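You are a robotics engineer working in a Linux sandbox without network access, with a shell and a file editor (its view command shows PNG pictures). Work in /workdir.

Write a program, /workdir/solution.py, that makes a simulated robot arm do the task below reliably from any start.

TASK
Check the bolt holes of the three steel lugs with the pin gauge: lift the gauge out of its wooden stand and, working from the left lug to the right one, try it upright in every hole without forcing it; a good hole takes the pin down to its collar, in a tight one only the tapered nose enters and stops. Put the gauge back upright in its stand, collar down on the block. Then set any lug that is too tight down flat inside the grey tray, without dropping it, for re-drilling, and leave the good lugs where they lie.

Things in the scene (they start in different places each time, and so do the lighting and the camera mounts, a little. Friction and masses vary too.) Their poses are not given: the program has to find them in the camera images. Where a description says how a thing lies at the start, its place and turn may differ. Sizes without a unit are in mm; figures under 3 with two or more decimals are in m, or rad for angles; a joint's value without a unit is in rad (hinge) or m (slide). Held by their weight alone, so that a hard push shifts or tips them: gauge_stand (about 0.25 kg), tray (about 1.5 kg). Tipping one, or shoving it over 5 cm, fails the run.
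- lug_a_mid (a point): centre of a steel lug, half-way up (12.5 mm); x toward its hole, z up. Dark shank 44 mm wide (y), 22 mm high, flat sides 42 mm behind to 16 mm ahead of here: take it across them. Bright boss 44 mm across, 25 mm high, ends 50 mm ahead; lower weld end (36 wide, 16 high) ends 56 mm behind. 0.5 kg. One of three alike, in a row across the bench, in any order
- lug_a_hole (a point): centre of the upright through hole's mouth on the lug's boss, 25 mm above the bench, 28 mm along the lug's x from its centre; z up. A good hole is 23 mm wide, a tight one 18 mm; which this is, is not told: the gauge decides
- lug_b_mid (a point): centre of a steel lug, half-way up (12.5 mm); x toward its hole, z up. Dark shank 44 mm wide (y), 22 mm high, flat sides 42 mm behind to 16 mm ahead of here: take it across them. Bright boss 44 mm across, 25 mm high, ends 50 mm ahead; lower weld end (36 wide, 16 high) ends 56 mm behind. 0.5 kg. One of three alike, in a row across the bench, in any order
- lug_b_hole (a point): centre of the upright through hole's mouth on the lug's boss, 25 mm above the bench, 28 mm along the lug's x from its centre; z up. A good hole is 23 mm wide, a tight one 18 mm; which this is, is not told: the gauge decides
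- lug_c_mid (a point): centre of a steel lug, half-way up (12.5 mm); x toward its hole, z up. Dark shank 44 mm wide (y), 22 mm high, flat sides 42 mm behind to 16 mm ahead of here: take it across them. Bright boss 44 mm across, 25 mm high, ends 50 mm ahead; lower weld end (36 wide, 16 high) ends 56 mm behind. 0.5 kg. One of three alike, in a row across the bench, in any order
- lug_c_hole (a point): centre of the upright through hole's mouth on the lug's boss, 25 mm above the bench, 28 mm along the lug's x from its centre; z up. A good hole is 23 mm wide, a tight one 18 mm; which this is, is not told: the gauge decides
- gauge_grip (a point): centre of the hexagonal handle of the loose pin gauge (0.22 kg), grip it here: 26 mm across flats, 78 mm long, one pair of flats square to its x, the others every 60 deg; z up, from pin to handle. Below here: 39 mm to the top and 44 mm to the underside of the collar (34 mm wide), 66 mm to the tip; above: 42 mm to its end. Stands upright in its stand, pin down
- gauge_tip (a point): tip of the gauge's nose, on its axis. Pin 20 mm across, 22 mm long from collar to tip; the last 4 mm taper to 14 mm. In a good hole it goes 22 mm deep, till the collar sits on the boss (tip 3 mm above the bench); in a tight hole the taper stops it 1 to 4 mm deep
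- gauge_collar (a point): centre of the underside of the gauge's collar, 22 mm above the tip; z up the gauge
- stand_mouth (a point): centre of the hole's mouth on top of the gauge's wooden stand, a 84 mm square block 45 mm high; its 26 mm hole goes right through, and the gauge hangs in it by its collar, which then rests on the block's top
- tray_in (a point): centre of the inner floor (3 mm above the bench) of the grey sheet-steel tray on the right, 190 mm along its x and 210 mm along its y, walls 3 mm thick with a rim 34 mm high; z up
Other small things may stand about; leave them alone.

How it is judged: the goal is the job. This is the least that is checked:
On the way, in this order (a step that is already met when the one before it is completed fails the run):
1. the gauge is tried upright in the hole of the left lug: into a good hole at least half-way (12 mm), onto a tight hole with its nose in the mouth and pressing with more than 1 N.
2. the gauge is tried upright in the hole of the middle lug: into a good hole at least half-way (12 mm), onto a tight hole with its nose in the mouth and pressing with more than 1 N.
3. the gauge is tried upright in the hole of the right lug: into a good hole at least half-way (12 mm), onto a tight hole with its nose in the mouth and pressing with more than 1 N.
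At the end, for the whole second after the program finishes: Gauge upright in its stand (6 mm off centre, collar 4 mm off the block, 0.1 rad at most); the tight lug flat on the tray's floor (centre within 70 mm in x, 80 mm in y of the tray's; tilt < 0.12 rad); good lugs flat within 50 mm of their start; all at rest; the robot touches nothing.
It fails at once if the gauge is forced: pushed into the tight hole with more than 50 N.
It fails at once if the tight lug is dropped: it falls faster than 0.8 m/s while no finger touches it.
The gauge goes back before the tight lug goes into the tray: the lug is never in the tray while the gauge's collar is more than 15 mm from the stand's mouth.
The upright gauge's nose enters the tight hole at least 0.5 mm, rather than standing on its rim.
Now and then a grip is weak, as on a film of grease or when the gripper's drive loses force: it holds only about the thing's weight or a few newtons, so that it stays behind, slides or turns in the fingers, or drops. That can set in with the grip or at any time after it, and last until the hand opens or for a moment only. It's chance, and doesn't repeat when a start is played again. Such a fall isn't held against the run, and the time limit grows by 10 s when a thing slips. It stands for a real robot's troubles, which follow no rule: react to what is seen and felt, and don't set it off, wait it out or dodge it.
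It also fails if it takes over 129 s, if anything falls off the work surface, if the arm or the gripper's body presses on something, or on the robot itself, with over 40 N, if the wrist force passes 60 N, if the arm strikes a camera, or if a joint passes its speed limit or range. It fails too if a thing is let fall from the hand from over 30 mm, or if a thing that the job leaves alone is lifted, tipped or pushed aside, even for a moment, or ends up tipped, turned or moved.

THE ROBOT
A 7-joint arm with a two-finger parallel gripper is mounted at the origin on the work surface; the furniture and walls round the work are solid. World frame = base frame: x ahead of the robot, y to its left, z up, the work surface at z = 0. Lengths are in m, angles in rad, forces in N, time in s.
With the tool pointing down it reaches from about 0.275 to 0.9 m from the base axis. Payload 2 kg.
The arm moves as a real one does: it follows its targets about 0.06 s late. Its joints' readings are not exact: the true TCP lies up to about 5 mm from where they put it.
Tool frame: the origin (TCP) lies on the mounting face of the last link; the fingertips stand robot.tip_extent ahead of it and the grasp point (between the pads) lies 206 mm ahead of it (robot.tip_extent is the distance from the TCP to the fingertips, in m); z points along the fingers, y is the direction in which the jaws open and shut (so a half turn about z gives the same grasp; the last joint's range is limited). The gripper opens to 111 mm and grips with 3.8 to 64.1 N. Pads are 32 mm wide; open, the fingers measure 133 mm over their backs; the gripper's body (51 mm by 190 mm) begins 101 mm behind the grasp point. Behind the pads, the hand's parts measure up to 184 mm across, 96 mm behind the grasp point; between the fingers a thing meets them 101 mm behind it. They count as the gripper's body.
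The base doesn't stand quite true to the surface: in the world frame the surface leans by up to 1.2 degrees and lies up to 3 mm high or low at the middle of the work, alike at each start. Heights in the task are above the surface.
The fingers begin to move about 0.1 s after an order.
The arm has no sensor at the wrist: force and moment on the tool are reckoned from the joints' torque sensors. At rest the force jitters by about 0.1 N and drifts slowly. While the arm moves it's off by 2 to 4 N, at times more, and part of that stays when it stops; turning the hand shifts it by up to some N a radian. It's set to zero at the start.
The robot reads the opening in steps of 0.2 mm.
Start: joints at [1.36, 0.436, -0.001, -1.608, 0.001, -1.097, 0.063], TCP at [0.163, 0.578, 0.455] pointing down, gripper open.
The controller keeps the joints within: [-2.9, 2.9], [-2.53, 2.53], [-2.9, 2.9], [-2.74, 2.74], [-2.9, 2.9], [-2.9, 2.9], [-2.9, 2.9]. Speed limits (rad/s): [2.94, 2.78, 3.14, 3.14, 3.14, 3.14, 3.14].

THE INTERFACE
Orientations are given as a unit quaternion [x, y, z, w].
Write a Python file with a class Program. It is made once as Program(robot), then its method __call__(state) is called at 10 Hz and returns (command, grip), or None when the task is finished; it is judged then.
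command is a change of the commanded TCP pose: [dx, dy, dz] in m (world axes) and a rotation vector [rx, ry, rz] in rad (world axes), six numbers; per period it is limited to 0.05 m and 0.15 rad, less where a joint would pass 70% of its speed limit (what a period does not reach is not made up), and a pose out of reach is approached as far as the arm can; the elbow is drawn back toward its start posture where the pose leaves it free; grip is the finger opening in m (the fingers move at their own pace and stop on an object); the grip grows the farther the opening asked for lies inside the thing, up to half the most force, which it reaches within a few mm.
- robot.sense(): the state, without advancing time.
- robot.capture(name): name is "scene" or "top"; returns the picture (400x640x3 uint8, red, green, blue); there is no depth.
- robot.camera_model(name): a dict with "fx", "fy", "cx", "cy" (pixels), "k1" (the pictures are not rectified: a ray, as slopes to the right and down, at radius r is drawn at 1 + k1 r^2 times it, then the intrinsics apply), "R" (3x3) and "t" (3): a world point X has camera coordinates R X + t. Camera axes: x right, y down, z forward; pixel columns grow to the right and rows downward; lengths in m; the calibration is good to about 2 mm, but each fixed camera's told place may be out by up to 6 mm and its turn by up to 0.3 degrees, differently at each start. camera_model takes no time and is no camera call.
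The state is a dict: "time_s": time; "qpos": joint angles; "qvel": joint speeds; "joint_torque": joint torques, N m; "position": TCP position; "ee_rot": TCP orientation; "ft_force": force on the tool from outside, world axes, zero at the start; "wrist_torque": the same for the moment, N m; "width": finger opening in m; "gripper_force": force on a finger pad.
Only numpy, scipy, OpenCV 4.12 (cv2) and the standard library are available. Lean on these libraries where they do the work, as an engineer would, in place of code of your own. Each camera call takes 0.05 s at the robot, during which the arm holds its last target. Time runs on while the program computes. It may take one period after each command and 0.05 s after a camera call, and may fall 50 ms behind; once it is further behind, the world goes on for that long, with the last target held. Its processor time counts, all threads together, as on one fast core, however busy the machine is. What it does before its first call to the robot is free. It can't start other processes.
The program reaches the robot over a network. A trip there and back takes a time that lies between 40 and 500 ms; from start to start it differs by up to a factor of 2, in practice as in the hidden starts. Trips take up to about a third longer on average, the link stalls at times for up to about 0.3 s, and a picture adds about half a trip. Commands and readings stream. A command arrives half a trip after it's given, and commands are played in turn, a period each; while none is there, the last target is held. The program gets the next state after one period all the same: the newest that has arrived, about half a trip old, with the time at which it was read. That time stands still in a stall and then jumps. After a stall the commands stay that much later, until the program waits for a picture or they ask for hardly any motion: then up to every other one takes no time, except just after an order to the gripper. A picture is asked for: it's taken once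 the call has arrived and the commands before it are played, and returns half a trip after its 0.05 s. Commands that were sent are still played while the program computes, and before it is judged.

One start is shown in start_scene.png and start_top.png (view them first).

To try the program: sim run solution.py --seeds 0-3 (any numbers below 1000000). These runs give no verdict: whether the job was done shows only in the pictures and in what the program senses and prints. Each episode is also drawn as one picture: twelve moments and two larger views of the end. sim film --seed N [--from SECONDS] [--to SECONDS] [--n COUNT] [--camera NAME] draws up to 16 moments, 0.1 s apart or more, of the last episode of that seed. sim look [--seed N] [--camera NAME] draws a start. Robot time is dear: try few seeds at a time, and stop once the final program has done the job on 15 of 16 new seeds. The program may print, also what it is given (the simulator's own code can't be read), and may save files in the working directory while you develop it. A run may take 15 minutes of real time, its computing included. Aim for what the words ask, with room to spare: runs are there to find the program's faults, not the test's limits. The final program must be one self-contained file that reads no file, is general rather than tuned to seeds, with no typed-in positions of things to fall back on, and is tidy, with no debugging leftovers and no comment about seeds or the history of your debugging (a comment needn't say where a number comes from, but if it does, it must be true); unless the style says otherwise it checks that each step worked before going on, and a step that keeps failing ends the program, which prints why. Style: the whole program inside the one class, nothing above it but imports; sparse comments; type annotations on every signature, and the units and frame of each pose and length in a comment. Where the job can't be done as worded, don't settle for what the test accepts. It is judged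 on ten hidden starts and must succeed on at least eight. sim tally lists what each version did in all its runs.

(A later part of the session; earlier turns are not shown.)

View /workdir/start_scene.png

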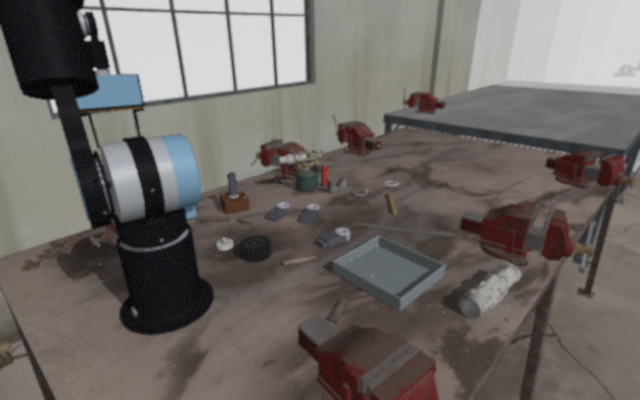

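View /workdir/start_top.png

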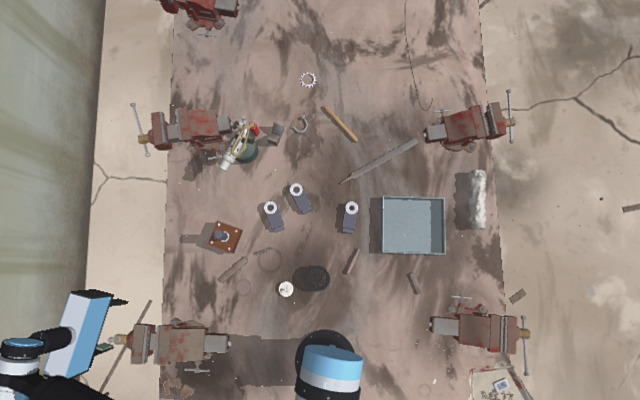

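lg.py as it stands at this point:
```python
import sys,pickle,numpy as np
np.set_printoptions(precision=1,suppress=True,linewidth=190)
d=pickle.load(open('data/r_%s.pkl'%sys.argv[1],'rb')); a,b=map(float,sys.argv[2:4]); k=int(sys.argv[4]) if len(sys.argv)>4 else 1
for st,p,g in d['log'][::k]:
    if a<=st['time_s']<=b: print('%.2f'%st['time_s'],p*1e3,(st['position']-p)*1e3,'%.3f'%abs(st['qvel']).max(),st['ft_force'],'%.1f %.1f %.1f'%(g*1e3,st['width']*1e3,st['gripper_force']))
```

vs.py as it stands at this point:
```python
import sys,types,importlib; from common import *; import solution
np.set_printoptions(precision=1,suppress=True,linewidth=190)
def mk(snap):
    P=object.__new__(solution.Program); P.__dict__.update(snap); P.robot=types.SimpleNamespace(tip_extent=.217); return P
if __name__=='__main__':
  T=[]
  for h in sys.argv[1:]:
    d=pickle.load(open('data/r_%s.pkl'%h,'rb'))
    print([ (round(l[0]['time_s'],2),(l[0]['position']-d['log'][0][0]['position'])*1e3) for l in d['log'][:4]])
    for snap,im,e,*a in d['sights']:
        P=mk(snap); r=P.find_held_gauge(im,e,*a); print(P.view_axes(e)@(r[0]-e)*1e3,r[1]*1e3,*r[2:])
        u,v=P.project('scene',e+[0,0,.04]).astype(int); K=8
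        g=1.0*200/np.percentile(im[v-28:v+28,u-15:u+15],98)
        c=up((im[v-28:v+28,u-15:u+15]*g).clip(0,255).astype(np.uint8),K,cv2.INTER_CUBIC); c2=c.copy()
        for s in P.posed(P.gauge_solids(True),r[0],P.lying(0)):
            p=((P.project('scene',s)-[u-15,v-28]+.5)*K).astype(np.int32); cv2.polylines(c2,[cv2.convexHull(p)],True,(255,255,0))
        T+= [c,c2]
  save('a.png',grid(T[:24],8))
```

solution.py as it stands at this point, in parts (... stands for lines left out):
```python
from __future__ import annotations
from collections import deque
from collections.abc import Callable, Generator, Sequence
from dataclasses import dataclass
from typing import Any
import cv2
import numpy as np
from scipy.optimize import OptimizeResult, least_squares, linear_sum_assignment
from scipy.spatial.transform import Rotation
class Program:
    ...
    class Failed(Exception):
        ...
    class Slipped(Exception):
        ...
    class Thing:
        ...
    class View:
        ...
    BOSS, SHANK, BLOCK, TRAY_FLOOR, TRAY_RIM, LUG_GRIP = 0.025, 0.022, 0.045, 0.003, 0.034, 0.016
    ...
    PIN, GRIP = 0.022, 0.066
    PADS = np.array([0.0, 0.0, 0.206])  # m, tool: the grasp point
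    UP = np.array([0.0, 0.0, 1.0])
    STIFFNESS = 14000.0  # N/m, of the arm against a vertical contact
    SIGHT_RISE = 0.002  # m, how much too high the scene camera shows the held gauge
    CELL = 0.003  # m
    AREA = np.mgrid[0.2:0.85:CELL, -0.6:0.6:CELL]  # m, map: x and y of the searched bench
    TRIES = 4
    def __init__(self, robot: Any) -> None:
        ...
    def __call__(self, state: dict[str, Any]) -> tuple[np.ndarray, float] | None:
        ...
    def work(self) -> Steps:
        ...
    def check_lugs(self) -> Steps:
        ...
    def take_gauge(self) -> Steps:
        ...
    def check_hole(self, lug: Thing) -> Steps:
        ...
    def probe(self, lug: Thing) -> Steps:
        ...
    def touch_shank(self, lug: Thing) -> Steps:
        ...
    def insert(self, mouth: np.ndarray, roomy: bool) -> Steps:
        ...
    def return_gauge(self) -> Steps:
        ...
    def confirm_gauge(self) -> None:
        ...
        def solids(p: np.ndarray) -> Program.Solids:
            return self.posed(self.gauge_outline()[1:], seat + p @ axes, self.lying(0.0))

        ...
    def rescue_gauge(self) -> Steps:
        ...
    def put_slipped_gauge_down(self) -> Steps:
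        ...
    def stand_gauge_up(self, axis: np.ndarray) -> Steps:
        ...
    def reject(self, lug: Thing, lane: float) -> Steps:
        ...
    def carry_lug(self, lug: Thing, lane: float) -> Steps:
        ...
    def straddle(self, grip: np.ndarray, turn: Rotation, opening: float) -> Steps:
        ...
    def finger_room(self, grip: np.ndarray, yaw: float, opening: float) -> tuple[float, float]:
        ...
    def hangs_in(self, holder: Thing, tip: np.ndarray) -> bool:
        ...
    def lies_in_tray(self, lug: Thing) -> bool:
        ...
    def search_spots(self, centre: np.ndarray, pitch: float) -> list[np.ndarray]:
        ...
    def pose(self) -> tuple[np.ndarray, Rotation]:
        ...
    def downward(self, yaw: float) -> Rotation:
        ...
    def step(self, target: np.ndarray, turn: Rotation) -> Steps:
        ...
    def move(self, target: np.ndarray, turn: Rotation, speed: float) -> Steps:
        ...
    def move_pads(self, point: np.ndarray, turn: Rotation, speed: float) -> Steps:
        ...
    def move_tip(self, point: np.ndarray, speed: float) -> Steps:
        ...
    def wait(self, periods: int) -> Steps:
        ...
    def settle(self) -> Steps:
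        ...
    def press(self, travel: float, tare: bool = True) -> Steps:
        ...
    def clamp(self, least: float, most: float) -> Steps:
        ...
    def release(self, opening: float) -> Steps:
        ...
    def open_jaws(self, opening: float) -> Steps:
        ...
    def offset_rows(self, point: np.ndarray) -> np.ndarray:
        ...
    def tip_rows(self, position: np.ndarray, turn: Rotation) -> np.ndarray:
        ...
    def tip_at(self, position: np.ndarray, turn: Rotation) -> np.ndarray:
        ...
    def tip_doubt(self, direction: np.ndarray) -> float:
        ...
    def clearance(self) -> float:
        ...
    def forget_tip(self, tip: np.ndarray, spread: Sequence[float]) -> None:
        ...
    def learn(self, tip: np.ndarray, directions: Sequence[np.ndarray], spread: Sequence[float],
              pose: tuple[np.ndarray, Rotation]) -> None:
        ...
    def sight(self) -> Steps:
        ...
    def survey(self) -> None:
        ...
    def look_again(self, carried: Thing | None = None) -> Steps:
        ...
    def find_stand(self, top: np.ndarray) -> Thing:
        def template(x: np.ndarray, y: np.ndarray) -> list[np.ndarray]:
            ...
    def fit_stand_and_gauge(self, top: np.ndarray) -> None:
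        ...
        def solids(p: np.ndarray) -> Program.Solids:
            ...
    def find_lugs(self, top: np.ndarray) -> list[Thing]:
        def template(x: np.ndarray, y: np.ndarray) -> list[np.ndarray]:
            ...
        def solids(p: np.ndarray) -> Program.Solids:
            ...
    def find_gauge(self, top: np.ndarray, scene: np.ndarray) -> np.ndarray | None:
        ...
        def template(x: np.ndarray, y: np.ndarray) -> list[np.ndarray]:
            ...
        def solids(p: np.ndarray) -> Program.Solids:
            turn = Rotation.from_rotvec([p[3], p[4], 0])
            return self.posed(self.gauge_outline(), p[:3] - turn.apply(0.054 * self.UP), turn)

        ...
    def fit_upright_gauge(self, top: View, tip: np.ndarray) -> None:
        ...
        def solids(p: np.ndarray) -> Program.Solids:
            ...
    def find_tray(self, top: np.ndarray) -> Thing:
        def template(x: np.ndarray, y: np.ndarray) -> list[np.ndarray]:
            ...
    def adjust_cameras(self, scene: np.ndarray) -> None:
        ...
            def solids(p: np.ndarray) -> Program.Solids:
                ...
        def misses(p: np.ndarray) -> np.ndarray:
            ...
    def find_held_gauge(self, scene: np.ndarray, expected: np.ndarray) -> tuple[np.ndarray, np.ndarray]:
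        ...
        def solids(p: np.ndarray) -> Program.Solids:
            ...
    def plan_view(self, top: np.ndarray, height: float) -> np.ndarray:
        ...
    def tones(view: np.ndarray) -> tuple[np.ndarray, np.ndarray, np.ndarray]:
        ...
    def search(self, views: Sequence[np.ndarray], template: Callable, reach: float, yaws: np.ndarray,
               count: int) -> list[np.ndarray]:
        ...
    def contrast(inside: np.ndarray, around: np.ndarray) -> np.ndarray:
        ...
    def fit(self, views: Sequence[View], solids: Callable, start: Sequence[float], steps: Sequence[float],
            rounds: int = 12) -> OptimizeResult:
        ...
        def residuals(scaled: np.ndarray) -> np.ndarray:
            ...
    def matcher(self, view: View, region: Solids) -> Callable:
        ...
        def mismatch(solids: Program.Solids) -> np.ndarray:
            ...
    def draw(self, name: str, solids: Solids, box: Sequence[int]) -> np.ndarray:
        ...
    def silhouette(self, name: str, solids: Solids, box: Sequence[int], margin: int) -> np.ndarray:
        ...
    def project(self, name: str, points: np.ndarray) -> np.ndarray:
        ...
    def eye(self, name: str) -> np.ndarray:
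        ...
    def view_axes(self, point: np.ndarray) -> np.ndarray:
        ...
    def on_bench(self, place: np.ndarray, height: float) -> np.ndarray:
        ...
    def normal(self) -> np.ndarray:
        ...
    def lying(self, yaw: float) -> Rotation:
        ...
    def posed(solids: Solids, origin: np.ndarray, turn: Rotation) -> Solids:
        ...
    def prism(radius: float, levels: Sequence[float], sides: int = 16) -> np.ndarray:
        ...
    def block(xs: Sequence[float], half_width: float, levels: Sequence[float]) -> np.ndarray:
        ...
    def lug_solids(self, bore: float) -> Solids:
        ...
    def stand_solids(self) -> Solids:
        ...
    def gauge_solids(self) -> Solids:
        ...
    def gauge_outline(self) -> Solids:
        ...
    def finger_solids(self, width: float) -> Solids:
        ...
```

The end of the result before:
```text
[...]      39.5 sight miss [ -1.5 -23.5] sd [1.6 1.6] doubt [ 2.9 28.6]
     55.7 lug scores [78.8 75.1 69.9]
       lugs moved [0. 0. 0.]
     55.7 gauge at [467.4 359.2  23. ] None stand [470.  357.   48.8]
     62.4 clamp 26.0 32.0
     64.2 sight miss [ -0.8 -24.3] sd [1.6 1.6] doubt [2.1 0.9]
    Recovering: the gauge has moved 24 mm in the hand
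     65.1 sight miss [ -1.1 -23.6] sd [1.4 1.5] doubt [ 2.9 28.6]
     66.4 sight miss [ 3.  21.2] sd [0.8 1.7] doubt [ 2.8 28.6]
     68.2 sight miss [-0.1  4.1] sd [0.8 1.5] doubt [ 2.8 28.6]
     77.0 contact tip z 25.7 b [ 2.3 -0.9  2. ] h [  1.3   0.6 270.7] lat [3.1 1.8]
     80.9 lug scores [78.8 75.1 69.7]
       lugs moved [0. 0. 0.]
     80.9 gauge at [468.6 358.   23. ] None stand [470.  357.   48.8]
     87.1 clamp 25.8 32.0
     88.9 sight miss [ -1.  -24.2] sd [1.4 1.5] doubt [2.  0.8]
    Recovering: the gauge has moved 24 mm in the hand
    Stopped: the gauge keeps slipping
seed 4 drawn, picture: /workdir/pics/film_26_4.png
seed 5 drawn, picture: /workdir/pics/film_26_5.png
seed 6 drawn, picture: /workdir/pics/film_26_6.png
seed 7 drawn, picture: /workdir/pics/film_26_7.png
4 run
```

```bash
cd /workdir; python3 - <<'E'
s=open('vs.py').read()
s=s.replace("gauge_solids(True)","gauge_outline()").replace("T+= [c,c2]","T+= [c2,up((P.backdrops['scene'][v-28:v+28,u-15:u+15]*g).clip(0,255).astype(np.uint8),K,cv2.INTER_CUBIC)]")
open('vs.py','w').write(s)
E
python3 vs.py cd4c93 | tail -3; python3 lg.py 34de3d 11 17.5 2; sim film --seed 6 --from 52 --to 54.5 --n 4
```

View /workdir/a.png

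View /workdir/pics/film_26_6.png

```text
[ 3.  21.2] [0.8 1.7]
[-0.1  4.1] [0.8 1.5]
[ -1.  -24.2] [1.4 1.5]
11.15 [536.3 110.1 298. ] [0.2 0.  2. ] 0.019 [ 2.7 -0.7 -1.9] 13.0 25.8 32.0
11.38 [536.3 110.1 296.9] [ 0.1 -0.1  2.1] 0.004 [ 3.6 -0.4 -2.7] 13.0 25.8 32.0
11.58 [536.3 110.1 296.5] [ 0.  -0.1  2. ] 0.002 [ 3.6 -0.1 -2.4] 13.0 25.8 32.0
11.75 [536.3 110.1 295.8] [ 0.  -0.1  2. ] 0.012 [ 1.4 -0.9 -2. ] 13.0 25.8 32.0
11.97 [536.3 110.1 295. ] [ 0.  -0.1  2. ] 0.006 [ 1.8 -0.4 -1.5] 13.0 25.8 32.0
12.18 [536.3 110.1 294.7] [ 0.1 -0.1  2. ] 0.014 [ 2.  -0.6 -2.1] 13.0 25.8 32.0
12.33 [536.3 110.1 293.9] [ 0.1 -0.2  1.9] 0.016 [ 1.2 -1.6 -1. ] 13.0 25.8 32.0
12.57 [536.3 110.1 293.4] [ 0.2 -0.3  1.9] 0.002 [ 2.1 -2.1 -0.5] 13.0 25.8 32.1
12.78 [536.3 110.1 293.3] [ 0.1 -0.2  1.7] 0.010 [ 2.  -2.3  2.4] 13.0 25.8 32.1
12.97 [536.3 110.1 292.6] [0.4 0.  1.5] 0.006 [ 3.6 -1.6  4.5] 13.0 25.8 32.0
13.18 [536.3 110.1 292.4] [ 0.2 -0.1  1.6] 0.002 [ 3.3 -2.6  3.6] 13.0 25.8 32.1
13.35 [536.3 110.1 292.1] [ 0.2 -0.1  1.6] 0.006 [ 4.2 -2.9  3.7] 13.0 25.8 32.1
13.56 [536.3 110.1 291.1] [ 0.1 -0.2  1.7] 0.003 [ 3.8 -2.7  2.6] 13.0 25.8 32.1
13.77 [536.3 110.1 291. ] [ 0.1 -0.2  1.7] 0.002 [ 4.  -2.8  2.7] 13.0 25.8 32.1
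13.91 [536.3 110.1 290.7] [ 0.1 -0.1  1.6] 0.016 [ 4.2 -2.9  3.8] 13.0 25.8 32.1
14.18 [536.3 110.1 289.8] [ 0.  -0.1  1.5] 0.001 [ 3.8 -3.2  4.7] 13.0 25.8 32.1
14.35 [536.3 110.1 289.8] [ 0.  -0.1  1.6] 0.004 [ 3.9 -2.9  4.2] 13.0 25.8 32.0
14.58 [536.3 110.1 288.9] [ 0.  -0.1  1.5] 0.009 [ 3.4 -2.1  3.8] 13.0 25.8 32.1
14.78 [536.3 110.1 288.5] [ 0.  -0.1  1.6] 0.003 [ 3.3 -2.3  4.1] 13.0 25.8 32.1
14.98 [536.3 110.1 288.5] [ 0.  -0.1  1.5] 0.017 [ 2.3 -2.2  4.5] 13.0 25.8 32.1
15.15 [536.3 110.1 287.4] [-0.  -0.1  1.6] 0.007 [ 2.7 -2.2  3.9] 13.0 25.8 32.1
15.38 [536.3 110.1 287.2] [ 0.  -0.1  1.6] 0.001 [ 2.1 -2.   4. ] 13.0 25.8 32.1
15.57 [536.3 110.1 286.8] [ 0.  -0.1  1.6] 0.011 [ 2.7 -2.   3.8] 13.0 25.8 32.0
15.78 [536.3 110.1 286. ] [ 0.  -0.1  1.6] 0.000 [ 2.9 -2.2  4.3] 13.0 25.8 32.1
15.96 [536.3 110.1 286. ] [ 0.  -0.1  1.6] 0.003 [ 2.7 -2.1  4.3] 13.0 25.8 32.1
16.16 [536.3 110.1 285.3] [ 0.  -0.1  1.6] 0.010 [ 2.8 -3.   4. ] 13.0 25.8 32.1
16.38 [536.3 110.1 284.7] [ 0.  -0.1  1.6] 0.001 [ 3.8 -2.5  3.4] 13.0 25.8 32.1
16.55 [536.3 110.1 284.7] [ 0.  -0.1  1.6] 0.007 [ 3.9 -2.5  3.6] 13.0 25.8 32.0
16.78 [536.3 110.1 284.5] [ 0.1 -0.1  0.7] 0.004 [ 3.1 -2.9  9.3] 13.0 25.8 32.1
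16.98 [536.3 110.1 284.5] [ 0.1 -0.1  0.7] 0.000 [ 2.3 -2.8 10.3] 13.0 25.8 32.0
picture: /workdir/pics/part_0_6.png
```

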